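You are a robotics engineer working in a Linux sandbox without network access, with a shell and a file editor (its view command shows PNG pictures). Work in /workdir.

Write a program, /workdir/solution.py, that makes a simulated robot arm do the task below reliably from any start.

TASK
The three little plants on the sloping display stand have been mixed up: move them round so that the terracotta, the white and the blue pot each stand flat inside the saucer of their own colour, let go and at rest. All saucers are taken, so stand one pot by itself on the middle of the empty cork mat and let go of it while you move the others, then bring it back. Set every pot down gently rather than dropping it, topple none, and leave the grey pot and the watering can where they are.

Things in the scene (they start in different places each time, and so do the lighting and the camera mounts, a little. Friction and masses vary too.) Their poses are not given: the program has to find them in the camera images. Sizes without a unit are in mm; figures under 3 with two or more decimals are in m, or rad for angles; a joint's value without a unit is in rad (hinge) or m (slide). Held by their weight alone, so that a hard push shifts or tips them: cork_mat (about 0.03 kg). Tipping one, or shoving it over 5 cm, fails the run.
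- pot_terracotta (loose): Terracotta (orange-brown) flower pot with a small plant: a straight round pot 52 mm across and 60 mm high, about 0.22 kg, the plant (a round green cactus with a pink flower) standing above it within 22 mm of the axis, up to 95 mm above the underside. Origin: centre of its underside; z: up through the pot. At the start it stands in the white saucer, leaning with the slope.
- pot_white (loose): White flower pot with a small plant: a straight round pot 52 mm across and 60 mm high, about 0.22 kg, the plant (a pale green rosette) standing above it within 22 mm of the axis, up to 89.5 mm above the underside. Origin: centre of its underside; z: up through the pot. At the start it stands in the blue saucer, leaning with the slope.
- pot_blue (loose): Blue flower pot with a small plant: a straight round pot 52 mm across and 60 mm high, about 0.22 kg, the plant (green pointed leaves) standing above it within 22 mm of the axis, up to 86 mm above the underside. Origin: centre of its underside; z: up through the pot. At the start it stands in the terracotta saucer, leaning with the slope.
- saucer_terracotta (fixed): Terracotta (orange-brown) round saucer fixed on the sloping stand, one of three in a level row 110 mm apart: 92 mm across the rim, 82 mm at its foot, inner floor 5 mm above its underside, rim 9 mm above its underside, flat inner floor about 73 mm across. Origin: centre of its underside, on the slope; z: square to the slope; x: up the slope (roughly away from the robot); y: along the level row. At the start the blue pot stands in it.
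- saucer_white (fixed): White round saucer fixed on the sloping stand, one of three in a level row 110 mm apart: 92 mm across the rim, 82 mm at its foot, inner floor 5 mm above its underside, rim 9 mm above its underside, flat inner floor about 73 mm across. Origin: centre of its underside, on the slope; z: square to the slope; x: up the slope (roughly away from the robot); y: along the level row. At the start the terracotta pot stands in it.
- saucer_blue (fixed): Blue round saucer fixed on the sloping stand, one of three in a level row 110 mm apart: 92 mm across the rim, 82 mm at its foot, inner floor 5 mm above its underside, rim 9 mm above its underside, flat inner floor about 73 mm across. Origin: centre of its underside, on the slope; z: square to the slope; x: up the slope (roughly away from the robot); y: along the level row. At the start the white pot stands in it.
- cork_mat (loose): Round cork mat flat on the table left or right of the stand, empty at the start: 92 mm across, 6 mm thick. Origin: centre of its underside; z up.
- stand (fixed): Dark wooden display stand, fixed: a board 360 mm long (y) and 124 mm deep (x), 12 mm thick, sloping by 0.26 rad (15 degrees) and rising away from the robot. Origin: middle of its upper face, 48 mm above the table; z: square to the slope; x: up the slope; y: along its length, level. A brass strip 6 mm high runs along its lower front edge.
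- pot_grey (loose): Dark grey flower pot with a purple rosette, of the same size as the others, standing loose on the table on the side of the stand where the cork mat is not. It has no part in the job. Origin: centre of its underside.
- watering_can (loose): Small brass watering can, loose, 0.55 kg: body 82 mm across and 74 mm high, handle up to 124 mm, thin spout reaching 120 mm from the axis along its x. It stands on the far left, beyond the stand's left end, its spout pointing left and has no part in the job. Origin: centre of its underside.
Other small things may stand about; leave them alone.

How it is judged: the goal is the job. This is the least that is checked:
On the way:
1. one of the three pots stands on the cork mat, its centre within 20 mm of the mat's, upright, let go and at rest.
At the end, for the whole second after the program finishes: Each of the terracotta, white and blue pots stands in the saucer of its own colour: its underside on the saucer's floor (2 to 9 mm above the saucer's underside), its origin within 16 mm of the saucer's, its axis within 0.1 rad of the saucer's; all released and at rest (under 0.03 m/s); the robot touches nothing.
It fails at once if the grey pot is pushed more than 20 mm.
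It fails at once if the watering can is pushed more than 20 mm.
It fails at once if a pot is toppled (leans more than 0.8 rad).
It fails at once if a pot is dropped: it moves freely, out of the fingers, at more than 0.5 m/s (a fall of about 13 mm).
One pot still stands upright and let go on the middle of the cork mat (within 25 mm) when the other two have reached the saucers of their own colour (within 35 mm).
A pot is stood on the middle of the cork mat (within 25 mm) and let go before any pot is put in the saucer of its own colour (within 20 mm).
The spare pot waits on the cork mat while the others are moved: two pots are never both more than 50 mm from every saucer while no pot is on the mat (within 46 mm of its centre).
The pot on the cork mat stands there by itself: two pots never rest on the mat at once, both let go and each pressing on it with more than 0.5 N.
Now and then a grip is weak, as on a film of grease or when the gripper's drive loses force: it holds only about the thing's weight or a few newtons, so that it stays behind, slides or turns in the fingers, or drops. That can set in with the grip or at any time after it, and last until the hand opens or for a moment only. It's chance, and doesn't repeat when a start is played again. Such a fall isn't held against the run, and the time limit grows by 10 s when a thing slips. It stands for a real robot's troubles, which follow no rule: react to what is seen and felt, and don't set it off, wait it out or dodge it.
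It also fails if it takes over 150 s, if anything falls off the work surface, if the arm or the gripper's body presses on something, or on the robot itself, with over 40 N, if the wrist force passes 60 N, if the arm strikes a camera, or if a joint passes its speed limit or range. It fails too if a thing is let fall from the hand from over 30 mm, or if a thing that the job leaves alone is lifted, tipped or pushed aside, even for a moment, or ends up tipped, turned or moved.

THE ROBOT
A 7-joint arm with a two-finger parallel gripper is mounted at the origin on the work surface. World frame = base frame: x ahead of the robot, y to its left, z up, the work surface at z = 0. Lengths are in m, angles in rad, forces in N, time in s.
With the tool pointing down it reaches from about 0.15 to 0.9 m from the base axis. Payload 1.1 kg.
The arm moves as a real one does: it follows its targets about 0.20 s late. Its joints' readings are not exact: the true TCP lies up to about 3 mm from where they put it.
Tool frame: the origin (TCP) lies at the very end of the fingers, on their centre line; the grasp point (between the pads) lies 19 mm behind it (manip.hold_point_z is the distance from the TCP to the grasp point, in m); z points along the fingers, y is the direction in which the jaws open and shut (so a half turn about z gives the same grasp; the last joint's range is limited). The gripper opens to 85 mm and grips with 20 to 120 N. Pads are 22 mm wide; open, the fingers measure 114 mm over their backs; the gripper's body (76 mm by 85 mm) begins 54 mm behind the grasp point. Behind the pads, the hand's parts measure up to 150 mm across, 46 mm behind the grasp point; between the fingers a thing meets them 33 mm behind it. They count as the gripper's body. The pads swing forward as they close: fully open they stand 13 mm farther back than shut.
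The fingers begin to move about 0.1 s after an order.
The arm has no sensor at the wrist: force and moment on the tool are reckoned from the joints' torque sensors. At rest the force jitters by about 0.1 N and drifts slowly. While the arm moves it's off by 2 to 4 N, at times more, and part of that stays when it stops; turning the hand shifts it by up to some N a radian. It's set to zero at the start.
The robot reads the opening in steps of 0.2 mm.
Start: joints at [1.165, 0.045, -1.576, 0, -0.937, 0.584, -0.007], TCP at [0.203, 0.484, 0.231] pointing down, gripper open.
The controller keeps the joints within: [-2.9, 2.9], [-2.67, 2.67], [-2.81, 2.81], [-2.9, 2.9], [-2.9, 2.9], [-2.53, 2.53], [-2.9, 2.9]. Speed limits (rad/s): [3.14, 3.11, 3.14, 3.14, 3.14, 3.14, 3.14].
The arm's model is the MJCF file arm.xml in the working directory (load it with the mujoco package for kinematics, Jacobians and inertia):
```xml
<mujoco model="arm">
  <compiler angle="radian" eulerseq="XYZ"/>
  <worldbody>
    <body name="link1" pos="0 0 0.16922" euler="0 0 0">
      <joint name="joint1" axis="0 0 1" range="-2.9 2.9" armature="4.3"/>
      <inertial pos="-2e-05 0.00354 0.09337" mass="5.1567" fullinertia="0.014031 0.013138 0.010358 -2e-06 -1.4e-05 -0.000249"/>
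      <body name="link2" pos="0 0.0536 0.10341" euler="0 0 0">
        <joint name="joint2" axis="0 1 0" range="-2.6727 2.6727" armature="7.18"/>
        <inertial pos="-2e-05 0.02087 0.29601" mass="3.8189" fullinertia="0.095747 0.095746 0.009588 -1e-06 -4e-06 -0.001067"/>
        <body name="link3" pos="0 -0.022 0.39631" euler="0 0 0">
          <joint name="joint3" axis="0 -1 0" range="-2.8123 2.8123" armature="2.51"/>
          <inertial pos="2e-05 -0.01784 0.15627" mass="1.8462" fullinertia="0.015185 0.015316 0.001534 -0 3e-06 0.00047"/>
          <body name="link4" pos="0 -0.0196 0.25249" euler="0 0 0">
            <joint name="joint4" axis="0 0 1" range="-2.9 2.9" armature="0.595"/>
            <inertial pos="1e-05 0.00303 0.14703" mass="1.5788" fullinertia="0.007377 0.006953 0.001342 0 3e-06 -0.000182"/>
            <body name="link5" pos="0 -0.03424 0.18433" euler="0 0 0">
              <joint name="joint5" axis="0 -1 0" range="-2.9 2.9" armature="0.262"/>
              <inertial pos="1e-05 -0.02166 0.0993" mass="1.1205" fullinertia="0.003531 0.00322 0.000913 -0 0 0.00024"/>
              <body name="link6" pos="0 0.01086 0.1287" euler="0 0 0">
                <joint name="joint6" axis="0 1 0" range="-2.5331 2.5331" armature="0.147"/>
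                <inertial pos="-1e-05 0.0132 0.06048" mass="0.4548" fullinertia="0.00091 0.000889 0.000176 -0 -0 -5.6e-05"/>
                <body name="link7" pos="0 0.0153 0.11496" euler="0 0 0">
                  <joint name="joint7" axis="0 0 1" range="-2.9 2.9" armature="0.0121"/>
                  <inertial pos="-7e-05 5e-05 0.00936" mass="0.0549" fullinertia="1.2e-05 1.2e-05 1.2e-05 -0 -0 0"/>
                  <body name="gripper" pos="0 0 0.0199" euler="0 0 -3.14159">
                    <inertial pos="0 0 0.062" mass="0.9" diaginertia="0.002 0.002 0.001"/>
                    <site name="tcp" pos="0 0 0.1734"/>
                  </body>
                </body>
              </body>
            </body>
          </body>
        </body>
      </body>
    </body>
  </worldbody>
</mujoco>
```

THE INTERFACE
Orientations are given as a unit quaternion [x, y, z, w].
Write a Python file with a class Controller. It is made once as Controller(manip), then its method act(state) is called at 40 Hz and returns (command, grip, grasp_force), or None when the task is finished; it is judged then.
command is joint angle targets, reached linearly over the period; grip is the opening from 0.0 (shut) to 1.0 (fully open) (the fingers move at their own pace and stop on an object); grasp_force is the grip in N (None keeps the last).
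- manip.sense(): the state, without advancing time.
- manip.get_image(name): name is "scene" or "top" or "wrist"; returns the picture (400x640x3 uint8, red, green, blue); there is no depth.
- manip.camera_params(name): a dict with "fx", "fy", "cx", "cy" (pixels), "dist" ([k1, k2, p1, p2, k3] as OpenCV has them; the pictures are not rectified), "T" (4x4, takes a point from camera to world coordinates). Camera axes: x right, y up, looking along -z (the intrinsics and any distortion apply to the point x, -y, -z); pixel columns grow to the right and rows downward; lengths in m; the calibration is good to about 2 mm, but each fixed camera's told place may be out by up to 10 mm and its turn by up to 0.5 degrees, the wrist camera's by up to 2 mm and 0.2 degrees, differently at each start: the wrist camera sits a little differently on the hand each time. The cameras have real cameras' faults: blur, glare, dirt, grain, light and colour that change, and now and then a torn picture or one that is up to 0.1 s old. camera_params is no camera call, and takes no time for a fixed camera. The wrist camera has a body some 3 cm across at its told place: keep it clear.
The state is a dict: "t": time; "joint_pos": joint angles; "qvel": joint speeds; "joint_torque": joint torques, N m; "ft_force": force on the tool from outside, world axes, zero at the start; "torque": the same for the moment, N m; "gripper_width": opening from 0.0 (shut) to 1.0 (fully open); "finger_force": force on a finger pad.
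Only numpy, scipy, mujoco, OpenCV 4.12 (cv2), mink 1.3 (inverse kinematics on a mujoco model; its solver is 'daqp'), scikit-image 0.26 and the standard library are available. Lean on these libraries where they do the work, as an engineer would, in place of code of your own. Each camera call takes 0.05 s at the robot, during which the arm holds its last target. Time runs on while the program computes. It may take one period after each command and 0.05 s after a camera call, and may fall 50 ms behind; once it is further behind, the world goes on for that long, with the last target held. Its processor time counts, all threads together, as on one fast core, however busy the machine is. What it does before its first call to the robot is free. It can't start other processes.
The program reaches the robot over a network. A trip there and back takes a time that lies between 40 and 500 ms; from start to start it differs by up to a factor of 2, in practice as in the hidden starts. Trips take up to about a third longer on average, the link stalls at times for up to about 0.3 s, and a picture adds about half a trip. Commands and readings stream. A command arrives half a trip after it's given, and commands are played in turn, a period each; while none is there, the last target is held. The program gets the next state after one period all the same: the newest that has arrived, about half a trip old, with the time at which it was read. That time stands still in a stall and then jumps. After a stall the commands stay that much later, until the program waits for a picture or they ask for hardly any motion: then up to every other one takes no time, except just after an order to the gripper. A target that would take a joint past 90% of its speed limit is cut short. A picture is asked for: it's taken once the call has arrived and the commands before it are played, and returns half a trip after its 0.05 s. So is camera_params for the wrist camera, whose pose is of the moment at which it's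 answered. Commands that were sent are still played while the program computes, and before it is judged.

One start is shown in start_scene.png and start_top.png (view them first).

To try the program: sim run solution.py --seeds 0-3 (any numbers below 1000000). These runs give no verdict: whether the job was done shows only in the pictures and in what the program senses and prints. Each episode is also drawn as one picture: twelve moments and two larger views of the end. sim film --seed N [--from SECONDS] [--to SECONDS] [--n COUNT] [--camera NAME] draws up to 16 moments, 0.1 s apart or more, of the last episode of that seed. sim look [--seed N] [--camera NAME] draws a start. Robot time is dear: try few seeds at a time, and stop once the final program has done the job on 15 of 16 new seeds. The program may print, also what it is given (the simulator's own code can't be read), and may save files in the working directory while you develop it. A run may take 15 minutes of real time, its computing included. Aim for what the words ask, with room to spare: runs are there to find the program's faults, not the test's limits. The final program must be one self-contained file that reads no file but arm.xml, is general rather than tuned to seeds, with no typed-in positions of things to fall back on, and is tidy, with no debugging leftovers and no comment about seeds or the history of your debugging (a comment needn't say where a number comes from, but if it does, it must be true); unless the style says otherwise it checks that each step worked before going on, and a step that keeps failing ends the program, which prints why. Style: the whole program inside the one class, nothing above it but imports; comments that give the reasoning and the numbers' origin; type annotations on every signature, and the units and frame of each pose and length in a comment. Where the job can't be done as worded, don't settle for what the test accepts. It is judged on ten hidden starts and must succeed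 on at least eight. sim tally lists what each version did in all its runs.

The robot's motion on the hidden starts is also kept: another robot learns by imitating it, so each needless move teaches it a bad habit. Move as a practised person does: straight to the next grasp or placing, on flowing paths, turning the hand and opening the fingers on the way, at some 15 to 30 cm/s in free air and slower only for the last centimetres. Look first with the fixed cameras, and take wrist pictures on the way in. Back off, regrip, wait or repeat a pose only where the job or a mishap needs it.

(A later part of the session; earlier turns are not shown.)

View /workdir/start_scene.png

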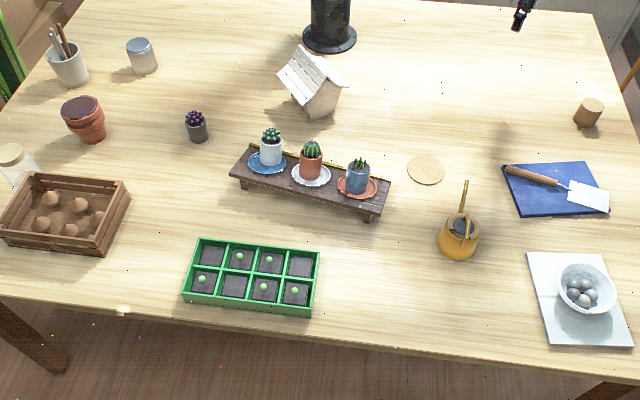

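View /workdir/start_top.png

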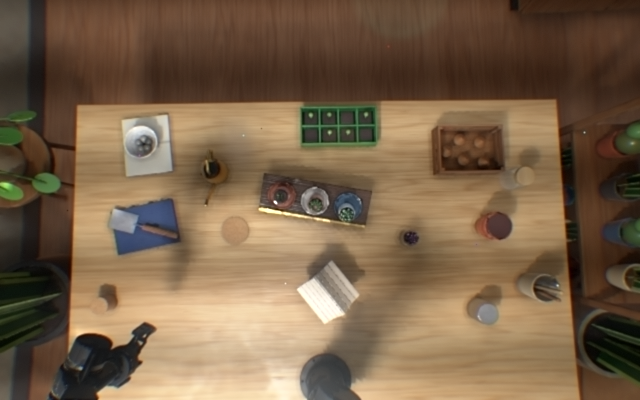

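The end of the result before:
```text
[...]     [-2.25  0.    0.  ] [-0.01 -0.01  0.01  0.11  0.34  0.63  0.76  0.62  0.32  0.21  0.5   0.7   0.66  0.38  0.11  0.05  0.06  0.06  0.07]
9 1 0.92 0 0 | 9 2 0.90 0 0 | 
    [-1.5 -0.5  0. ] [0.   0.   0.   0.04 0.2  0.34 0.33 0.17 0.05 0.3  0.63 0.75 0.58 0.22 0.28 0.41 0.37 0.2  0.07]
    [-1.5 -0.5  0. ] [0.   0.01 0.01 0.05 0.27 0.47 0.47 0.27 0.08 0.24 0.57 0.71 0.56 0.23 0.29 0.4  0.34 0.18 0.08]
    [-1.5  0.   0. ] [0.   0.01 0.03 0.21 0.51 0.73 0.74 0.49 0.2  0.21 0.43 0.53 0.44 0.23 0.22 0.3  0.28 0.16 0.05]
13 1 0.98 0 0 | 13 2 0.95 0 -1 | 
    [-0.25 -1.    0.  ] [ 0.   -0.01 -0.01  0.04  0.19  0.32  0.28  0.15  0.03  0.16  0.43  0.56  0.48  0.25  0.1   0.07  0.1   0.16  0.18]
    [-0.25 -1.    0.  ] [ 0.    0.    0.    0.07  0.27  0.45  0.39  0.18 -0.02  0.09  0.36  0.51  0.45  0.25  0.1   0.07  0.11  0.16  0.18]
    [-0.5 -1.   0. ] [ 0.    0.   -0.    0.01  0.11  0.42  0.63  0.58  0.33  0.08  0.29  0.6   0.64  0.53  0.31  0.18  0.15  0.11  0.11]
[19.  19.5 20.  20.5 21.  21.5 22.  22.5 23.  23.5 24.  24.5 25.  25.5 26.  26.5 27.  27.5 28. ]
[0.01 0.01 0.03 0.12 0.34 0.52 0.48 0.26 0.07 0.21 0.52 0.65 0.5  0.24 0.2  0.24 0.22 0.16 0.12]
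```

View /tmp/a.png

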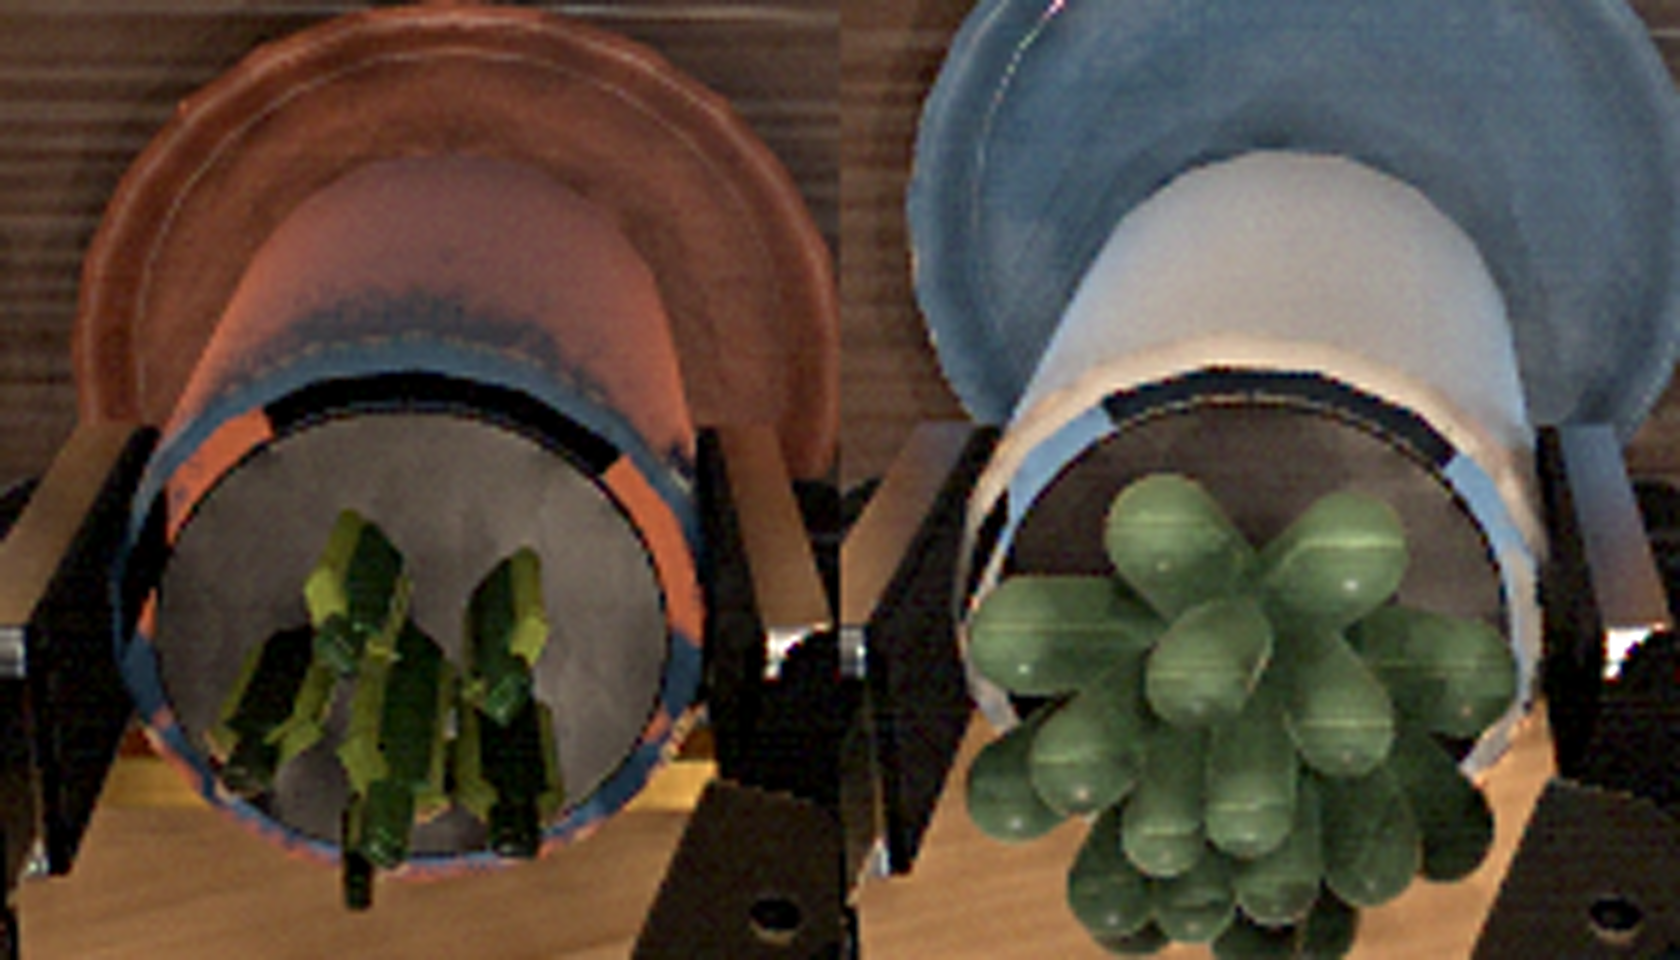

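```bash
cd /workdir; cat > solution.py <<'E'
import itertools
from typing import Any, Callable, Generator, Optional

import cv2
import mink
import mujoco
import numpy as np
from scipy import ndimage
from scipy.spatial import ConvexHull
from scipy.spatial.transform import Rotation


class Controller:
    """Sorts three pots into the saucers of their colour, parking one on the cork mat.

    The fixed cameras find the stand, the mat and the order of the saucers. The wrist camera
    measures each pot on the way in, and watches it for slip while it is held. Everything is
    found by matching outlines of the known shapes to the edges in a picture.

    Lengths are in m, angles in rad, forces in N, times in s. A pose is a 4x4 matrix from the
    thing's frame to the world frame, unless a comment names another frame. A pot's frame has
    its origin in the middle of the underside and z up the axis. A "seat" is a place for a pot:
    saucer -1, 0 or 1 (right to left along the stand), or MAT. A pot is known by the number of
    the saucer it starts in. An "outline" has one row per point: position, then unit tangent.
    """

    Steps = Generator[None, None, Any]  # a routine that yields once per control period
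    Leg = tuple[np.ndarray, float]  # TCP pose to go to, and the speed on the way there in m/s

    # Sizes from the task description, in m and rad.
    SLOPE = 0.26
    STAND_Z = 0.048  # middle of the board above the table
    BOARD = (0.062, 0.180)  # half depth and half length
    PITCH = 0.110  # from saucer to saucer
    DISC_R = 0.046  # radius of a saucer's rim, and of the mat
    FLOOR = 0.005  # saucer floor above the board
    MAT_Z = 0.006
    POT_R, POT_H = 0.026, 0.060
    PLANT_TOP = 0.095  # tallest plant above its pot's underside
    OPENING = 0.085
    STARTS_IN = {"terracotta": "white", "white": "blue", "blue": "terracotta"}  # pot: saucer

    MAT = 2
    DT = 0.025
    TRIES = 4

    # TCP above the pot's underside, in m. The pads then cover the top 21 mm of the wall, and
    # the narrow tip of the tallest plant stays 13 mm short of the gripper's body.
    GRIP_Z = 0.035
    # The least grip there is. It carries 2.2 N easily, and a pot that meets its seat early
    # slides in the pads rather than overloading the wrist.
    GRIP_FORCE = 20.0
    # World height of the TCP for looking and empty travel, in m: the plants reach 0.145.
    TRAVEL_Z = 0.168
    # Glazed pots slide down their saucers to the rim. Setting them down this far downhill of
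    # the middle shortens the slide, and is still within the flat floor's 10.5 mm of play.
    DOWNHILL = 0.005
    FAST = 0.25  # m/s, in free air
    SEEN = 0.30  # outline score that counts as found; in trials true fits mostly gave 0.4 to 0.7

    class Failure(Exception):
        """A step that keeps failing."""

    class View:
        """One picture, rectified and prepared for matching outlines."""

        def __init__(self, image: np.ndarray, params: dict, pose: np.ndarray) -> None:
            """pose: camera to the frame in which outlines will be given."""
            k = np.array([[params["fx"], 0, params["cx"]], [0, params["fy"], params["cy"]], [0, 0, 1]])
            image = cv2.undistort(cv2.medianBlur(image, 3), k, np.asarray(params["dist"], float))
            self.rgb = cv2.GaussianBlur(image.astype(np.float32), (0, 0), 0.8)
            self.eye = pose[:3, 3]
            self.to_pixels = k @ np.diag([1.0, -1.0, -1.0]) @ pose[:3, :3].T
            # Colour differences count double, as shadows change mainly the brightness.
            vivid = 2 * self.rgb - self.rgb.mean(axis=2, keepdims=True)
            gx, gy = (cv2.Sobel(vivid, cv2.CV_32F, *order) / 8 for order in ((1, 0), (0, 1)))
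            xx, yy, xy = (gx * gx).sum(2), (gy * gy).sum(2), (gx * gy).sum(2)
            # Edge direction as a doubled angle, so that either side may be the brighter, and
            # scaled by the contrast nearby, so that darkness and glare matter little.
            nearby = cv2.blur(np.sqrt(xx + yy), (31, 31)) + 0.3
            self.edges = np.dstack([xx - yy, 2 * xy]) / (xx + yy + 2 * nearby**2)[..., None]
            self.blurred_edges = cv2.GaussianBlur(self.edges, (0, 0), 1.2)

        def project(self, points: np.ndarray) -> np.ndarray:
            """Pixel column and row of points (m, the view's frame)."""
            h = (points - self.eye) @ self.to_pixels.T
            return h[..., :2] / h[..., 2:]

        def match(self, outline: np.ndarray, shifts: np.ndarray, coarse: bool = False) -> np.ndarray:
            """Score of the outline under each shift (m): 1 on perfect edges, about 0 on clutter."""
            points, tangents = outline[:, :3], outline[:, 3:]
            middle = points + shifts.mean(axis=0)
            along = self.project(middle + 1e-4 * tangents) - self.project(middle)
            angle = 2 * np.arctan2(along[:, 1], along[:, 0])
            wanted = -np.column_stack([np.cos(angle), np.sin(angle)]).astype(np.float32)
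            a = ((points - self.eye) @ self.to_pixels.T).astype(np.float32)
            b = (shifts @ self.to_pixels.T).astype(np.float32)
            u, v, w = (b[:, i, None] + a[:, i] for i in range(3))
            found = cv2.remap(self.blurred_edges if coarse else self.edges, u / w, v / w, cv2.INTER_LINEAR)
            return found.reshape(len(shifts), -1) @ wanted.ravel() / len(points)

        def colour(self, points: np.ndarray) -> np.ndarray:
            """Median red, green and blue at points (m, the view's frame)."""
            pixels = self.project(points).astype(np.float32)[None]
            return np.median(cv2.remap(self.rgb, pixels, None, cv2.INTER_LINEAR)[0], axis=0)

    # ---------------------------------------------------------------- interface

    def __init__(self, manip: Any) -> None:
        self.manip = manip
        model = mujoco.MjModel.from_xml_path("arm.xml")
        self.reading = mink.Configuration(model)  # the arm as measured
        self.command = mink.Configuration(model)  # the arm as commanded
        self.tcp_task = mink.FrameTask("tcp", "site", position_cost=1.0, orientation_cost=0.3)
        self.posture_task = mink.PostureTask(model, cost=1e-3)  # settles the seventh freedom
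        self.limits = [mink.ConfigurationLimit(model)]
        self.state: dict = {}
        self.pose = np.eye(4)  # commanded TCP pose
        self.grip = 1.0
        self.wrist_params: dict = {}
        self.mount = np.eye(4)  # wrist camera in the tool frame
        self.stand = np.zeros(3)  # world x, y (m) and yaw (rad) of the board's middle
        self.mat = np.zeros(2)  # world x, y of the mat's centre from the board's middle, m
        self.colours = np.zeros((3, 3))  # red, green, blue of each saucer, summed over pictures
        self.seats = {-1: -1, 0: 0, 1: 1}  # pot: the seat it was last put in
        self.script = self.job()

    def act(self, state: dict) -> Optional[tuple[np.ndarray, float, float]]:
        self.state = state
        try:
            next(self.script)
        except StopIteration:
            return None
        except self.Failure as why:
            print(f"Giving up: {why}")
            return None
        return self.command.q, self.grip, self.GRIP_FORCE

    # ---------------------------------------------------------------- geometry

    @staticmethod
    def frame(position: Any = (0, 0, 0), yaw: float = 0.0, pitch: float = 0.0) -> np.ndarray:
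        """Pose at a position (m), turned about z and then about its own y (rad)."""
        pose = np.eye(4)
        pose[:3, :3] = Rotation.from_euler("ZY", [yaw, pitch]).as_matrix()
        pose[:3, 3] = position
        return pose

    def raised(self, pose: np.ndarray, height: float) -> np.ndarray:
        """The pose moved along its own z by height (m)."""
        return pose @ self.frame((0, 0, height))

    def hand_over(self, pot: np.ndarray, height: float) -> np.ndarray:
        """TCP pose on a pot's axis, height (m) above its underside.

        The jaws close along the level row, so the slope cannot carry a pot into a finger, and
        the camera looks from the uphill side.
        """
        return self.raised(pot, height) @ np.diag([1.0, -1.0, -1.0, 1.0])

    def stand_pose(self, stand: np.ndarray) -> np.ndarray:
        """Pose of the board for its world x, y (m) and yaw (rad)."""
        return self.frame((stand[0], stand[1], self.STAND_Z), stand[2], -self.SLOPE)

    def seat_pose(self, seat: int) -> np.ndarray:
        """Pose of a pot standing in the middle of a seat."""
        if seat == self.MAT:
            return self.frame((*(self.stand[:2] + self.mat), self.MAT_Z), self.stand[2])
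        return self.stand_pose(self.stand) @ self.frame((0, seat * self.PITCH, self.FLOOR))

    def ground(self, xy: np.ndarray, margin: float = 0.0) -> np.ndarray:
        """Pose of a pot standing at world x, y (m), with the board made wider by margin (m)."""
        middle = self.seat_pose(0)
        x, y = np.linalg.solve(middle[:2, :2], xy - middle[:2, 3])
        if abs(x) < self.BOARD[0] + margin and abs(y) < self.BOARD[1] + margin:
            return middle @ self.frame((x, y, 0))
        on_mat = np.linalg.norm(xy - self.stand[:2] - self.mat) < self.DISC_R
        return self.frame((*xy, self.MAT_Z if on_mat else 0.0), self.stand[2])

    @staticmethod
    def grid(xs: Any, ys: Any, zs: Any = (0.0,)) -> np.ndarray:
        """All combinations of the coordinates (m), one per row."""
        return np.stack(np.meshgrid(xs, ys, zs, indexing="ij"), axis=-1).reshape(-1, 3)

    @staticmethod
    def span(reach: float, step: float) -> np.ndarray:
        """Values from -reach to reach."""
        return np.arange(-reach, reach + step / 2, step)

    @staticmethod
    def circle(radius: float, z: float, count: int, y: float = 0.0) -> np.ndarray:
        """Outline of a circle about (0, y, z), square to z (m, the thing's frame)."""
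        angle = (np.arange(count) + 0.5) * 2 * np.pi / count
        cos, sin, zero = np.cos(angle), np.sin(angle), np.zeros(count)
        return np.column_stack([radius * cos, radius * sin + y, zero + z, -sin, cos, zero])

    @staticmethod
    def line(start: tuple, end: tuple, count: int) -> np.ndarray:
        """Outline of a straight edge (m, the thing's frame)."""
        along = np.subtract(end, start)
        return np.hstack([np.linspace(start, end, count), np.tile(along / np.linalg.norm(along), (count, 1))])

    @staticmethod
    def placed(outline: np.ndarray, pose: np.ndarray) -> np.ndarray:
        """The outline taken from a thing's frame to the frame its pose is in."""
        return np.hstack([outline[:, :3] @ pose[:3, :3].T + pose[:3, 3], outline[:, 3:] @ pose[:3, :3].T])

    def stand_outline(self, density: int) -> np.ndarray:
        """Edges of the board, its brass strip (6 mm high) and the saucers (m, stand frame)."""
        x, y = self.BOARD
        parts = [self.line((x, -y, 0), (x, y, 0), 12 * density), self.line((-x, -y, 0.006), (-x, y, 0.006), 8)]
        parts += [self.line((-x, end, 0), (x, end, 0), 7 * density) for end in (-y, y)]
        parts += [self.circle(self.DISC_R, 0.009, 16 * density, k * self.PITCH) for k in (-1, 0, 1)]
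        return np.vstack(parts)

    def pot_outline(self, pot: np.ndarray, eye: np.ndarray) -> np.ndarray:
        """Edges of a pot that can be seen from eye (m); pose, eye and result share one frame."""
        eye = (eye - pot[:3, 3]) @ pot[:3, :3]
        # The two rings on top (lip and soil) have the radii measured in wrist pictures.
        parts = [self.circle(0.0245, self.POT_H, 48), self.circle(0.0217, self.POT_H, 32)]
        parts.append(self.circle(self.POT_R, 0.0005, 48))
        bearing = np.arctan2(eye[1], eye[0])
        aside = np.arccos(self.POT_R / max(np.hypot(eye[0], eye[1]), self.POT_R))
        for angle in (bearing - aside, bearing + aside):
            x, y = self.POT_R * np.cos(angle), self.POT_R * np.sin(angle)
            parts.append(self.line((x, y, 0.004), (x, y, self.POT_H - 0.004), 10))
        outline = np.vstack(parts)
        # Drop the points whose line of sight runs through the pot or the bulk of its plant.
        sight = eye - outline[:, :3]
        sight /= np.linalg.norm(sight, axis=1, keepdims=True)
        rays = outline[:, None, :3] + sight[:, None] * np.arange(0.004, 0.12, 0.004)[:, None]
        solid = np.where(rays[..., 2] < self.POT_H, self.POT_R - 0.0005, 0.018) * (rays[..., 2] < 0.085)
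        hidden = (np.hypot(rays[..., 0], rays[..., 1]) < solid).any(axis=1)
        return self.placed(outline[~hidden], pot)

    # ---------------------------------------------------------------- seeing

    def tcp(self) -> np.ndarray:
        """TCP pose by the latest joint readings."""
        self.reading.update(np.asarray(self.state["joint_pos"]))
        return self.reading.get_transform_frame_to_world("tcp", "site").as_matrix()

    def wrist_view(self, in_tool_frame: bool = False) -> View:
        """A new wrist picture, for outlines in the world frame or in the tool frame."""
        image = self.manip.get_image("wrist")
        self.state = self.manip.sense()
        return self.View(image, self.wrist_params, self.mount if in_tool_frame else self.tcp() @ self.mount)

    def fit_stand(self, view: View, guess: np.ndarray, reach: float) -> tuple[np.ndarray, float]:
        """Best stand (world x, y in m, yaw in rad) within reach (m) of a guess, and its score."""
        outline, score = self.stand_outline(3), 0.0
        # The ends of the row are about 0.2 m out, so 5 rad of yaw go with each m of shift.
        for coarse, far, step in ((True, reach, 0.002), (False, 0.003, 0.0005)):
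            shifts = self.grid(self.span(far, step), self.span(far, step))
            yaws = guess[2] + self.span(min(5 * far, 0.06), 5 * step)
            poses = [self.stand_pose(np.array([*guess[:2], yaw])) for yaw in yaws]
            scores = np.array([view.match(self.placed(outline, pose), shifts, coarse) for pose in poses])
            i, j = np.unravel_index(scores.argmax(), scores.shape)
            guess, score = np.array([*(guess[:2] + shifts[j, :2]), yaws[i]]), float(scores.max())
        return guess, score

    def search_stand(self, views: list[View]) -> np.ndarray:
        """Rough stand (world x, y in m, yaw in rad), searched over the table ahead of the arm."""
        xs, ys, yaws = np.arange(0.35, 0.78, 0.007), self.span(0.25, 0.007), self.span(0.48, 0.06)
        shifts, outline = self.grid(xs, ys), self.stand_outline(1)
        outlines = [self.placed(outline, self.stand_pose(np.array([0, 0, yaw]))) for yaw in yaws]
        total = np.zeros((len(yaws), len(xs), len(ys)))
        for view in views:
            scores = np.reshape([view.match(turned, shifts, True) for turned in outlines], total.shape)
            # The cameras may disagree by 2 cm, so each peak is widened before they are added.
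            total += ndimage.maximum_filter(scores, (1, 5, 5)) + 0.1 * scores
        k, i, j = np.unravel_index(total.argmax(), total.shape)
        return np.array([xs[i], ys[j], yaws[k]])

    def note_colours(self, view: View, stand: np.ndarray) -> None:
        """Add a picture's saucer colours. The pots are no guide: their glaze mirrors the saucers."""
        for k in (-1, 0, 1):
            ring = self.circle(0.038, self.FLOOR, 40, k * self.PITCH)
            uphill = self.placed(ring[ring[:, 0] > 0.01], self.stand_pose(stand))  # the pots lean away
            self.colours[k + 1] += view.colour(uphill[:, :3])

    def spare_pot(self) -> int:
        """The pot that must go from one end of the row to the other.

        Parking this one leaves the other two a short, low hop each to the next saucer.
        """
        red, green, blue = self.colours.T
        likeness = {"terracotta": red - green, "white": np.zeros(3), "blue": blue - red}
        orders = list(itertools.permutations(likeness))
        order = orders[np.argmax([sum(likeness[name][i] for i, name in enumerate(o)) for o in orders])]
        return -1 if self.STARTS_IN[order[2]] == order[0] else 1

    def survey(self) -> None:
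        """Find the stand, the mat and the saucer colours with both fixed cameras."""
        # World offsets from the board's middle, m: off either end, level with it or nearer the arm.
        beyond = np.arange(0.21, 0.43, 0.003)
        offsets = self.grid(np.arange(-0.22, 0.04, 0.003), np.r_[-beyond, beyond])
        disc = self.circle(self.DISC_R, self.MAT_Z, 40)
        for _ in range(self.TRIES):
            views = []
            for name in ("top", "scene"):
                params = self.manip.camera_params(name)
                views.append(self.View(self.manip.get_image(name), params, np.asarray(params["T"])))
            rough = self.search_stand(views)
            stands, scores = zip(*(self.fit_stand(view, rough, 0.026) for view in views))
            # Each camera measures the mat from where it sees the stand, which cancels most of
            # its mounting error. Glare can blind one of them, so their scores are pooled.
            mat = sum(view.match(disc, offsets + [*stand[:2], 0]) for view, stand in zip(views, stands))
            best = offsets[mat.argmax()]
            rival = mat[np.linalg.norm(offsets - best, axis=1) > self.DISC_R].max()
            if max(scores) > self.SEEN and mat.max() > 1.2 * rival:
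                self.stand = np.average(stands, axis=0, weights=np.power(scores, 4))
                self.mat = best[:2]
                for view, stand in zip(views, stands):
                    self.note_colours(view, stand)
                return
        raise self.Failure("the fixed cameras cannot make out the stand and the mat")

    def fit_pot(self, view: View, around: np.ndarray, reach: float, pot: int) -> tuple[np.ndarray, float]:
        """Best pose of a standing pot within about reach (m) of a pose, and its score."""
        others = [self.seat_pose(seat)[:2, 3] for other, seat in self.seats.items() if other != pot]

        def best_near(pose: np.ndarray, far: float, step: float) -> tuple[np.ndarray, float]:
            shifts = self.grid(self.span(far, step), self.span(far, step))
            scores = view.match(self.pot_outline(pose, view.eye), shifts @ pose[:3, :3].T)
            return pose @ self.frame(shifts[scores.argmax()]), float(scores.max())

        # The outline changes with the line of sight, so it is drawn afresh every 20 mm.
        tiles = around[:2, 3] + self.grid(*[self.span(reach - 0.01, 0.02)] * 2)[:, :2]
        free = [xy for xy in tiles if np.linalg.norm(others - xy, axis=1).min() > 2 * self.POT_R]
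        if not free:
            return around, 0.0
        poses, scores = zip(*(best_near(self.ground(xy), 0.011, 0.001) for xy in free))
        return best_near(poses[np.argmax(scores)], 0.002, 0.0005)

    def look_down(self) -> View:
        """A wrist picture from rest. Over the stand it also corrects the stand's pose."""
        if np.linalg.norm(self.pose[:2, 3] - self.stand[:2]) > self.BOARD[1]:
            return self.wrist_view()
        for _ in range(self.TRIES):
            view = self.wrist_view()
            stand, score = self.fit_stand(view, self.stand, 0.022)
            if score > self.SEEN:
                self.stand = stand
                return view
        raise self.Failure("the wrist camera cannot make out the stand")

    def find_pot(self, pot: int, spot: np.ndarray, view: View) -> np.ndarray:
        """Pose of a pot expected at spot. If it is not there, look again and further afield."""
        pose, score = self.fit_pot(view, spot, 0.03, pot)
        for _ in range(self.TRIES):
            if score > self.SEEN:
                return pose
            pose, score = self.fit_pot(self.look_down(), spot, 0.11, pot)
        raise self.Failure("a pot is not standing anywhere near where it was left")

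    def is_seated(self, pot: np.ndarray, seat: int) -> bool:
        """Whether a pot's pose is in a seat. One resting against a saucer's rim measures 15 mm off."""
        off = np.linalg.norm(pot[:3, 3] - self.seat_pose(seat)[:3, 3])
        return bool(off < (0.012 if seat == self.MAT else 0.0175))

    def correct_mat(self, view: View) -> None:
        """Refine the mat's place from the half of its edge that shows past the held pot."""
        disc = self.circle(self.DISC_R, 0.0, 80)
        shifts = self.grid(self.span(0.014, 0.001), self.span(0.014, 0.001))
        scores = view.match(self.placed(disc[disc[:, 0] > 0], self.seat_pose(self.MAT)), shifts)
        if scores.max() > self.SEEN:
            self.mat = self.mat + shifts[scores.argmax(), :2]

    def plant_moved(self, gripped: View, now: View) -> bool:
        """Whether the plant has left its place in the hand. gripped is in the tool frame.

        A slide of 3 mm or a turn of 3 degrees moves the plant by more than 3 pixel rows; under a
        firm grip it moved by 1 at most in trials. Greenness ignores shadows and reflections.
        """
        plant = np.array([0.0, 0.0, self.GRIP_Z - 0.072])  # its middle: m, tool frame
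        column, row = gripped.project(plant).astype(int)
        before, after = (view.rgb @ np.float32([-0.75, 1.0, -0.25]) for view in (gripped, now))
        patch = before[row - 32 : row + 32, column - 36 : column + 36]
        area = after[row - 92 : row + 62, column - 46 : column + 46]
        _, likeness, _, (_, found) = cv2.minMaxLoc(cv2.matchTemplate(area, patch, cv2.TM_CCOEFF_NORMED))
        return abs(found - 60) > 3 or likeness < 0.5

    def fit_hold(self, view: View) -> tuple[np.ndarray, float]:
        """Pose in the tool frame of a pot that has slid or turned in the pads, and its slide (m)."""
        # Off the pot's wall the fingers can only be on the plant, 20 mm or more further up.
        slides = np.arange(-0.004, 0.024, 0.001) if self.on_wall() else np.arange(0.018, 0.06, 0.001)
        shifts = self.grid(self.span(0.003, 0.001), self.span(0.001, 0.001), slides)
        pivot = 0.012  # middle of the pads' contact behind the TCP, m
        upright = self.hand_over(np.eye(4), self.GRIP_Z + pivot)
        holds = [self.frame((0, 0, -pivot), pitch=turn) @ upright for turn in self.span(0.39, 0.03)]
        scores = np.array([view.match(self.pot_outline(hold, view.eye), shifts) for hold in holds])
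        i, j = np.unravel_index(scores.argmax(), scores.shape)
        return self.frame(shifts[j]) @ holds[i], float(shifts[j, 2])

    # ---------------------------------------------------------------- moving

    def width(self) -> float:
        """Gap between the pads, m."""
        return self.state["gripper_width"] * self.OPENING

    def on_wall(self) -> bool:
        """Whether the gap is a pot's diameter: the plants are at least 8 mm narrower."""
        return abs(self.width() - 2 * self.POT_R) < 0.004

    def aim(self, pose: np.ndarray) -> None:
        """Command a TCP pose close to the last one."""
        self.tcp_task.set_target(mink.SE3.from_matrix(pose))
        for _ in range(2):
            tasks = [self.tcp_task, self.posture_task]
            velocity = mink.solve_ik(self.command, tasks, self.DT, "daqp", damping=1e-6, limits=self.limits)
            self.command.integrate_inplace(velocity, self.DT)
        self.pose = pose

    def wait(self, seconds: float, until: Optional[Callable[[], bool]] = None) -> Steps:
        """Hold still. Returns whether the condition came true in time."""
        for _ in range(round(seconds / self.DT)):
            if until and until():
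                return True
            yield
        return False

    def move(self, legs: list[Leg], until: Optional[Callable[[], bool]] = None) -> Steps:
        """Run through the legs in one flowing motion. Returns whether the condition cut it short.

        Straight legs at constant speed are smoothed over 0.4 s. That rounds the corners (by some
        15 mm at full speed, less when slow) and eases the start and the stop.
        """
        start = Rotation.from_matrix(self.pose[:3, :3])
        knots, times = [np.r_[self.pose[:3, 3], 0, 0, 0]], [0.0]  # position, and turn since the start
        for pose, speed in legs:
            knots.append(np.r_[pose[:3, 3], (Rotation.from_matrix(pose[:3, :3]) * start.inv()).as_rotvec()])
            distance, turn = np.linalg.norm((knots[-1] - knots[-2]).reshape(2, 3), axis=1)
            times.append(times[-1] + max(distance / speed, turn / 1.0, 1e-6))  # turning at up to 1 rad/s
        window = np.hanning(18)[1:-1]
        ticks = np.arange(2 - len(window), times[-1] / self.DT + len(window)) * self.DT
        path = [np.convolve(np.interp(ticks, times, k), window / window.sum(), "valid") for k in zip(*knots)]
        for point in np.transpose(path):
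            if until and until():
                return True
            pose = self.frame(point[:3])
            pose[:3, :3] = (Rotation.from_rotvec(point[3:]) * start).as_matrix()
            self.aim(pose)
            yield
        return False

    def clear_of_plants(self) -> list[Leg]:
        """The leg that draws the hand back along its axis to travel height, if it is lower."""
        rise = self.TRAVEL_Z - self.pose[2, 3]
        return [(self.raised(self.pose, rise / self.pose[2, 2]), self.FAST)] if rise > 0.005 else []

    def hover(self, spot: np.ndarray) -> Steps:
        """Bring the empty hand above a pot's expected pose. Returns a picture from there."""
        above = self.hand_over(spot, (self.TRAVEL_Z - spot[2, 3]) / spot[2, 2])
        yield from self.move(self.clear_of_plants() + [(above, self.FAST)])
        yield from self.wait(0.25)  # the arm lags by 0.2 s, and a picture may be 0.1 s old
        return self.look_down()

    def arch(self, pot: int, hold: np.ndarray, goal: np.ndarray) -> list[Leg]:
        """Legs that take the held pot (hold: its pose in the tool frame) to the pose goal.

        The path is straight seen from above, and from the side a string pulled tight over what
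        is in the way, so the pot is never higher than it has to be.
        """
        start = self.pose @ hold
        others = [self.seat_pose(seat)[:3, 3] for other, seat in self.seats.items() if other != pot]
        length = np.linalg.norm(goal[:2, 3] - start[:2, 3])
        profile = [(0.0, start[2, 3]), (1.0, goal[2, 3])]  # share of the way, underside's height in m
        for share in np.arange(0.02, length - 0.02, 0.01) / max(length, 1e-6):
            xy = start[:2, 3] + share * (goal[:2, 3] - start[:2, 3])
            # 28 mm over the ground, and 25 mm over any plant that the pot or a finger comes near.
            heights = [self.ground(xy, self.POT_R + 0.02)[2, 3] + 0.028]
            heights += [p[2] + self.PLANT_TOP + 0.025 for p in others if np.linalg.norm(p[:2] - xy) < 0.08]
            profile.append((share, max(heights)))
        hull = ConvexHull(profile + [(0.0, -1.0), (1.0, -1.0)])
        turn = Rotation.from_matrix(goal[:3, :3] @ start[:3, :3].T).as_rotvec()
        legs = []
        for share, height in sorted(profile[i] for i in hull.vertices if 0 < i < len(profile)):
            pose = self.frame((*(start[:2, 3] + share * (goal[:2, 3] - start[:2, 3])), height))
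            pose[:3, :3] = Rotation.from_rotvec(share * turn).as_matrix() @ start[:3, :3]
            legs.append((pose @ np.linalg.inv(hold), self.FAST if share < 1 else 0.18))
        return legs

    # ---------------------------------------------------------------- handling

    def release(self) -> Steps:
        """Open the hand, and wait until the pads are clear of the pot."""

        def clear() -> bool:
            return self.width() > 2 * self.POT_R + 0.006

        self.grip = 1.0
        if not (yield from self.wait(3.0, clear)):
            raise self.Failure("the gripper does not open")

    def grasp(self, pot: np.ndarray) -> Steps:
        """Reach down and grip the pot at a pose. Returns a tool-frame picture of it, or None."""

        def blocked() -> bool:  # 15 N is well above the force reading's error in motion
            return np.linalg.norm(self.state["ft_force"] - free) > 15.0

        def firm() -> bool:
            return self.on_wall() and self.state["finger_force"] > self.GRIP_FORCE / 2

        # Be on the pot's axis before the fingertips pass its plant, and slow for the last 20 mm.
        free = np.array(self.state["ft_force"])
        heights = ((self.PLANT_TOP + 0.005, 0.2), (self.GRIP_Z + 0.02, 0.2), (self.GRIP_Z, 0.07))
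        if (yield from self.move([(self.hand_over(pot, z), speed) for z, speed in heights], blocked)):
            print("The hand met something on the way down.")
            return None
        for _ in range(2):
            self.grip = 0.0
            yield from self.wait(0.45)  # the time the fingers take to start and close
            view = self.wrist_view(in_tool_frame=True)
            if firm():
                return view
            if (yield from self.wait(0.5, firm)):
                return self.wrist_view(in_tool_frame=True)
            print("The grip is not firm.")
            yield from self.release()
            yield from self.wait(0.2)
        return None

    def slipped(self, gripped: View, view: View) -> Optional[View]:
        """A tool-frame picture of the pot if it has slipped. One faulty picture does not decide."""
        if self.plant_moved(gripped, view) or not self.on_wall():
            view = self.wrist_view(in_tool_frame=True)
            if self.plant_moved(gripped, view) or not self.on_wall():
                print("The pot has slipped in the fingers.")
                return view
        return None

    def set_down(self, goal: np.ndarray, hold: np.ndarray, slide: Optional[float] = None) -> Steps:
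        """Lower the pot onto the pose goal by feel, and let go. Returns whether it touched as expected.

        hold is the pot's pose in the tool frame. slide (m) is given if that pose comes from a
        picture rather than from the grasp, and is then trusted less. The arm gives only 1 mm per
        10 N and a touch takes 0.45 s to act on, hence the creeping speeds.
        """
        hand = goal @ np.linalg.inv(hold)
        normal, pushes = goal[:3, 2], []

        def touching() -> bool:  # a rise over the last second, as the reading's offset wanders
            pushes.append(float(normal @ self.state["ft_force"]))
            return pushes[-1] - np.median(pushes[-40:]) > 4.5

        def above(height: float) -> np.ndarray:
            return self.frame(height * normal) @ hand

        if slide is None:
            heights = ((0.003, 0.04), (0.0, 0.008), (-0.004, 0.003))
        else:  # A weak grip slides without a clear touch: go on until the pot must be down.
            yield from self.move([(above(0.008), 0.05)])
            heights = ((-0.006 - max(slide, 0.0), 0.005),)
        legs = [(above(height), speed) for height, speed in heights]
        touched = (yield from self.move(legs, touching)) or (yield from self.wait(0.4, touching))
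        height = float(normal @ (self.tcp()[:3, 3] - hand[:3, 3]))
        if touched:
            self.aim(above(height))  # take back the travel commanded since the touch
        yield from self.release()
        return touched and slide is None and abs(height) < 0.003

    def carry(self, pot: int, hold: np.ndarray, goal: np.ndarray) -> Steps:
        """Take the held pot to the pose goal. Returns None, or the pose on the ground where it fell."""

        def closing() -> bool:
            return self.width() < held - 0.004

        held = 2 * self.POT_R
        while (yield from self.move(self.arch(pot, hold, goal), closing)) or closing():
            below = self.ground((self.tcp() @ hold)[:2, 3])
            yield from self.wait(0.5)  # for the fingers to finish closing
            held = self.width()
            if held < 0.01:
                print("The pot has dropped out of the fingers.")
                yield from self.move(self.clear_of_plants())
                yield from self.release()
                return below
            print("The pot hangs by its plant.")
            hold = self.hand_over(np.eye(4), self.PLANT_TOP - 0.015)  # as low as it can hang
        return None

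    def pick_and_place(self, pot: int, start: np.ndarray, seat: int) -> Steps:
        """Move a pot from its pose to a seat. Returns None if all went well, else a pose to check."""
        gripped = yield from self.grasp(start)
        if gripped is None:
            return start
        hold = np.linalg.inv(self.tcp()) @ start  # the pot in the tool frame

        # A pot that stays behind would be dragged over by the first move sideways, and its weight
        # is lost in the force reading's error. So look after 15 mm, with the pads still on its wall.
        yield from self.move([(self.raised(self.pose, -0.015), 0.1)])
        view = self.slipped(gripped, self.wrist_view(in_tool_frame=True))
        if view:
            yield from self.set_down(start, *self.fit_hold(view))
            return start

        # Arrive 12 mm up: above the rim, yet a pot let slip from there stays between the pads.
        offset = self.frame((0 if seat == self.MAT else -self.DOWNHILL, 0, 0))
        fallen = yield from self.carry(pot, hold, self.raised(self.seat_pose(seat) @ offset, 0.012))
        if fallen is not None:
            return fallen
        view = self.wrist_view()
        if seat == self.MAT:
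            self.correct_mat(view)
        goal = self.seat_pose(seat) @ offset
        view = self.slipped(gripped, view)
        if view is None and not self.is_seated(start, self.seats[pot]):
            view = gripped  # picked up after a fall, it may have been leaning on a rim
        if view:
            yield from self.set_down(goal, *self.fit_hold(view))
            return goal
        return None if (yield from self.set_down(goal, hold)) else goal

    def transfer(self, pot: int, seat: int, view: Optional[View] = None) -> Steps:
        """Get a pot into a seat, looking again after any mishap. view: a picture from above it."""
        spot = self.seat_pose(self.seats[pot])
        for tries_left in range(self.TRIES, -1, -1):
            pose = self.find_pot(pot, spot, view or (yield from self.hover(spot)))
            if self.is_seated(pose, seat):
                break
            if not tries_left:
                raise self.Failure(f"a pot is still not in its place after {self.TRIES} tries")
            spot, view = (yield from self.pick_and_place(pot, pose, seat)), None
            if spot is None:
                break
        self.seats[pot] = seat

    def job(self) -> Steps:
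        """The whole task."""
        self.command.update(np.asarray(self.state["joint_pos"]))
        self.posture_task.set_target_from_configuration(self.command)
        self.pose = self.tcp()
        # Asked once, at rest: from then on the joint readings give the camera's pose for free.
        self.wrist_params = self.manip.camera_params("wrist")
        self.state = self.manip.sense()
        self.mount = np.linalg.inv(self.tcp()) @ self.wrist_params["T"]
        self.survey()

        # The first close picture checks the colours, before anything is touched.
        end = self.spare_pot()
        view = yield from self.hover(self.seat_pose(end))
        self.note_colours(view, self.stand)
        if self.spare_pot() != end:
            end, view = -end, None
        yield from self.transfer(end, self.MAT, view)
        for pot, seat in ((0, end), (-end, 0), (end, -end)):
            yield from self.transfer(pot, seat)

        # The retreat ends with the whole row in view. A doubtful pot gets a closer look.
        view = yield from self.hover(self.seat_pose(-end))
        for pot, seat in self.seats.items():
            pose, score = self.fit_pot(view, self.seat_pose(seat), 0.03, pot)
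            if score < self.SEEN or not self.is_seated(pose, seat):
                yield from self.transfer(pot, seat)
        yield from self.move(self.clear_of_plants()) if self.clear_of_plants() else ()
        print("All three pots stand in their own saucers.")
E
cat > dev/wrap.py <<'E'


_Base = Controller
class Controller(_Base):
    def __init__(self, manip):
        self.log=[]; self.pics=[]; self.ev=[]; self.tag=''
        outer=self
        class M:
            def get_image(s,n):
                im=manip.get_image(n); outer.pics.append((n,im,manip.camera_params(n) if n!='wrist' else None,manip.sense(),outer.tag)); return im
            def __getattr__(s,a): return getattr(manip,a)
        super().__init__(M())
    def say(self,*a): print('%5.1f'%self.state['t'],*a)
    def act(self,st):
        r=super().act(st)
        if r is None:
            import pickle,time
            n='data/r_%d.pkl'%int(time.time()*1000); print(n)
            pickle.dump(dict(log=self.log,pics=self.pics,mount=self.mount,wp=self.wrist_params,stand=self.stand,mat=self.mat,seats=self.seats),open(n,'wb'))
            return None
        self.log.append((st,r[0].copy(),r[1],self.tag))
        return self.inject(r)
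    def inject(self,r): return r
    def fit_stand(self,v,g,r):
        o=super().fit_stand(v,g,r)
        if len(self.pics)<4 or o[1]<.4: self.say('stand',np.round(o[0],3),'%.2f'%o[1])
        return o
    def fit_pot(self,v,a,r,p):
        o=super().fit_pot(v,a,r,p); d=(np.linalg.inv(self.seat_pose(self.seats[p]))@o[0])[:3,3]
        self.say('pot',p,'seat',self.seats[p],np.round(d*1e3,1),'%.2f'%o[1]); return o
    def correct_mat(self,v):
        m=self.mat.copy(); super().correct_mat(v); self.say('mat',np.round(m,3),np.round((self.mat-m)*1e3,1))
    def fit_hold(self,v):
        o=super().fit_hold(v); self.say('hold',np.round(o[0][:3,3]*1e3,1),'tilt %.2f slide %.1f'%(o[0][0,2],o[1]*1e3),'w %.1f f %.1f'%(self.width()*1e3,self.state['finger_force'])); return o
    def set_down(self,g,h,s=None):
        self.tag='set'; n=len(self.log); o=yield from super().set_down(g,h,s)
        f=[l[0]['ft_force']@g[:3,2] for l in self.log[n:]]
        self.say('set',o,'h %.1f'%(1e3*g[:3,2]@((self.pose@h)[:3,3]-g[:3,3])),'peak %.0f'%max(f),'%.1fs'%(len(f)*.025)); self.tag=''; return o
    def grasp(self,p):
        self.tag='grasp'; o=yield from super().grasp(p); self.tag='lift'; return o
    def carry(self,*a):
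        self.tag='carry'; o=yield from super().carry(*a); self.tag='pre'; return o
    def hover(self,*a):
        self.tag='hover'; return (yield from super().hover(*a))
E
cat > dev/t7.py <<'E'
import os,sys; os.chdir('/workdir'); sys.path.insert(0,'.')
from solution import *; import pickle,glob,time
np.set_printoptions(precision=3,suppress=True,linewidth=220)
d=pickle.load(open(glob.glob('data/p0*')[0],'rb'))
class M:
    def camera_params(s,n): return d[n][1]
    def get_image(s,n): s.n+=1; return cv2.imread(f'data/look_{n}_{s.s}.png')[...,::-1].copy()
for s in range(10,34):
    m=M();m.s=s;m.n=0;c=Controller(m); t=time.process_time(); per=[]
    nc=c.note_colours
    def f(v,st):
        a=c.colours.copy(); nc(v,st); per.append(c.colours-a)
    c.note_colours=f
    try: c.survey()
    except c.Failure as e: print(s,e); continue
    out=[]
    for col in per+[c.colours]:
        r,g,b=col.T; L={'t':r-g,'w':np.zeros(3),'b':b-r}; sc=sorted([(sum(L[n][i] for i,n in enumerate(o)),''.join(o)) for o in itertools.permutations(L)])[::-1]; out.append('%s %.0f'%(sc[0][1],sc[0][0]-sc[1][0]))
    print(s,m.n,c.stand,c.mat,out,c.spare_pot(),'%.1f'%(time.process_time()-t))
# pot fits on recorded wrist pictures
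for f,s0,mat in zip(sorted(glob.glob('data/p2*')),[(.56,0,-.228),(.616,-.008,.19)],[(-.085,-.326),(-.152,.33)]):
    log,pics=pickle.load(open(f,'rb')); mount,wp=pics[2][1:3]; W=pics[3:]; c=Controller(None); c.stand=np.array(s0); c.mat=np.array(mat)
    for i in(0,4,8,16):
        c.state=W[i][3]; v=c.View(W[i][1],wp,c.tcp()@mount); c.stand,sc=c.fit_stand(v,c.stand,.022)
        print(i,c.stand,'%.2f'%sc,[('%s %.2f'%(np.round((np.linalg.inv(c.seat_pose(k))@p)[:2,3]*1e3,1),q)) for k in(-1,0,1) for p,q in[c.fit_pot(v,c.seat_pose(k),.03,k)]], 'wide',['%.2f'%c.fit_pot(v,c.seat_pose(k),.11,k)[1] for k in(-1,0,1)])
    for i in (1,2,3,5,6,7,9,10,11,13,14,15):
        c.state=W[i][3]; h,s=c.fit_hold(c.View(W[i][1],wp,mount)); print('(%.2f %.0f)'%(h[0,2],s*1e3),end=' ')
    print()
E
python dev/t7.py
```

```text
10 2 [ 0.625 -0.004 -0.215] [-0.109  0.318] ['wtb 34', 'wtb 33', 'wtb 69'] 1 1.3
11 2 [ 0.568  0.009 -0.273] [-0.1   -0.312] ['wtb 1', 'wtb 22', 'wtb 23'] 1 1.5
12 2 [ 0.568  0.049 -0.198] [-0.115 -0.309] ['bwt 45', 'bwt 29', 'bwt 74'] 1 1.5
13 2 [ 0.623  0.032 -0.119] [-0.136 -0.312] ['wbt 23', 'wbt 30', 'wbt 53'] -1 1.4
14 2 [0.62  0.007 0.142] [-0.136  0.33 ] ['btw 36', 'btw 47', 'btw 83'] -1 1.6
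15 2 [ 0.608  0.021 -0.251] [-0.088 -0.333] ['wbt 36', 'wbt 30', 'wbt 66'] -1 1.4
16 2 [ 0.582 -0.002 -0.074] [-0.085 -0.306] ['bwt 41', 'bwt 20', 'bwt 61'] 1 1.4
17 2 [ 0.623 -0.023 -0.09 ] [-0.088 -0.291] ['wtb 39', 'wtb 26', 'wtb 69'] 1 1.4
18 2 [ 0.597  0.018 -0.246] [-0.082  0.294] ['bwt 63', 'bwt 36', 'bwt 99'] 1 1.4
19 2 [ 0.578  0.048 -0.24 ] [-0.085  0.294] ['bwt 27', 'bwt 37', 'bwt 63'] 1 1.3
20 2 [0.578 0.019 0.001] [-0.112 -0.309] ['twb 33', 'twb 24', 'twb 61'] -1 1.4
21 2 [ 0.603  0.028 -0.201] [-0.085 -0.324] ['bwt 36', 'bwt 0', 'bwt 36'] 1 1.3
22 2 [ 0.583 -0.011  0.048] [-0.085 -0.258] ['wtb 44', 'wtb 25', 'wtb 71'] 1 1.3
23 2 [ 0.622  0.023 -0.245] [-0.1   -0.285] ['bwt 36', 'bwt 41', 'bwt 78'] 1 1.4
24 2 [ 0.57  -0.003 -0.044] [-0.055 -0.291] ['wtb 29', 'wtb 26', 'wtb 57'] 1 1.5
25 2 [ 0.577 -0.015 -0.072] [-0.07   0.327] ['btw 37', 'btw 22', 'btw 59'] -1 1.3
26 2 [ 0.592 -0.003  0.074] [-0.121 -0.282] ['btw 21', 'btw 31', 'btw 53'] -1 1.5
27 2 [ 0.621 -0.01  -0.131] [-0.163 -0.285] ['wtb 31', 'wtb 36', 'wtb 73'] 1 1.4
28 2 [ 0.612  0.02  -0.262] [-0.112  0.276] ['wbt 24', 'wbt 40', 'wbt 64'] -1 1.4
29 2 [ 0.549 -0.005 -0.12 ] [-0.067 -0.315] ['bwt 38', 'bwt 11', 'bwt 53'] 1 1.5
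30 2 [0.567 0.008 0.042] [-0.031  0.297] ['btw 37', 'btw 31', 'btw 68'] -1 1.4
31 2 [ 0.61  -0.002 -0.046] [-0.106 -0.258] ['wtb 29', 'wtb 35', 'wtb 65'] 1 1.4
32 2 [ 0.565  0.021 -0.089] [-0.097  0.279] ['wbt 23', 'wbt 31', 'wbt 55'] -1 1.4
33 2 [ 0.598  0.01  -0.169] [-0.106  0.291] ['wbt 33', 'wbt 22', 'wbt 55'] -1 1.4
0 [ 0.562 -0.002 -0.235] 0.66 ['[ 5.  -3.5] 0.43', '[1. 1.] 0.51', '[-15.6   2.8] 0.62'] wide ['0.43', '0.51', '0.62']
4 [ 0.56   0.001 -0.23 ] 0.68 ['[ 2.3 19.5] 0.21', '[1.5 0.5] 0.60', '[-15.1   1.9] 0.62'] wide ['0.24', '0.60', '0.62']
8 [ 0.561  0.    -0.228] 0.66 ['[-15.2  -1. ] 0.57', '[22.5 11.5] 0.20', '[-15.7   2. ] 0.64'] wide ['0.57', '0.26', '0.64']
16 [ 0.56 -0.   -0.23] 0.58 ['[-15.1  -1.6] 0.57', '[-1. -1.] 0.59', '[-2.   0.5] 0.61'] wide ['0.57', '0.59', '0.61']
(-0.00 -2) (-0.00 -2) (-0.00 -2) (-0.00 -1) (-0.00 -1) (-0.00 -1) (-0.00 -1) (-0.00 0) (-0.00 -1) (-0.00 -1) (-0.00 -3) (-0.00 -2) 
0 [ 0.618 -0.008  0.188] 0.49 ['[-15.8  -3.8] 0.64', '[-15.3  -0.8] 0.56', '[-15.3  -1.3] 0.50'] wide ['0.64', '0.56', '0.50']
4 [ 0.616 -0.008  0.193] 0.49 ['[-15.8  -2.7] 0.58', '[-14.8   0.3] 0.45', '[ -0.5 -19.1] 0.22'] wide ['0.58', '0.45', '0.25']
8 [ 0.616 -0.008  0.185] 0.52 ['[-15.3  -1.8] 0.53', '[  2.7 -19.2] 0.20', '[-15.3   1.2] 0.52'] wide ['0.53', '0.24', '0.52']
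16 [ 0.616 -0.007  0.188] 0.44 ['[-16.3  -0.3] 0.56', '[-15.8   1.2] 0.38', '[-15.8   1.7] 0.53'] wide ['0.56', '0.38', '0.53']
(-0.00 -1) (-0.00 2) (-0.00 -1) (-0.00 0) (-0.00 2) (-0.00 2) (-0.00 1) (-0.00 1) (-0.00 1) (-0.00 -1) (-0.00 -1) (0.03 -1)
```

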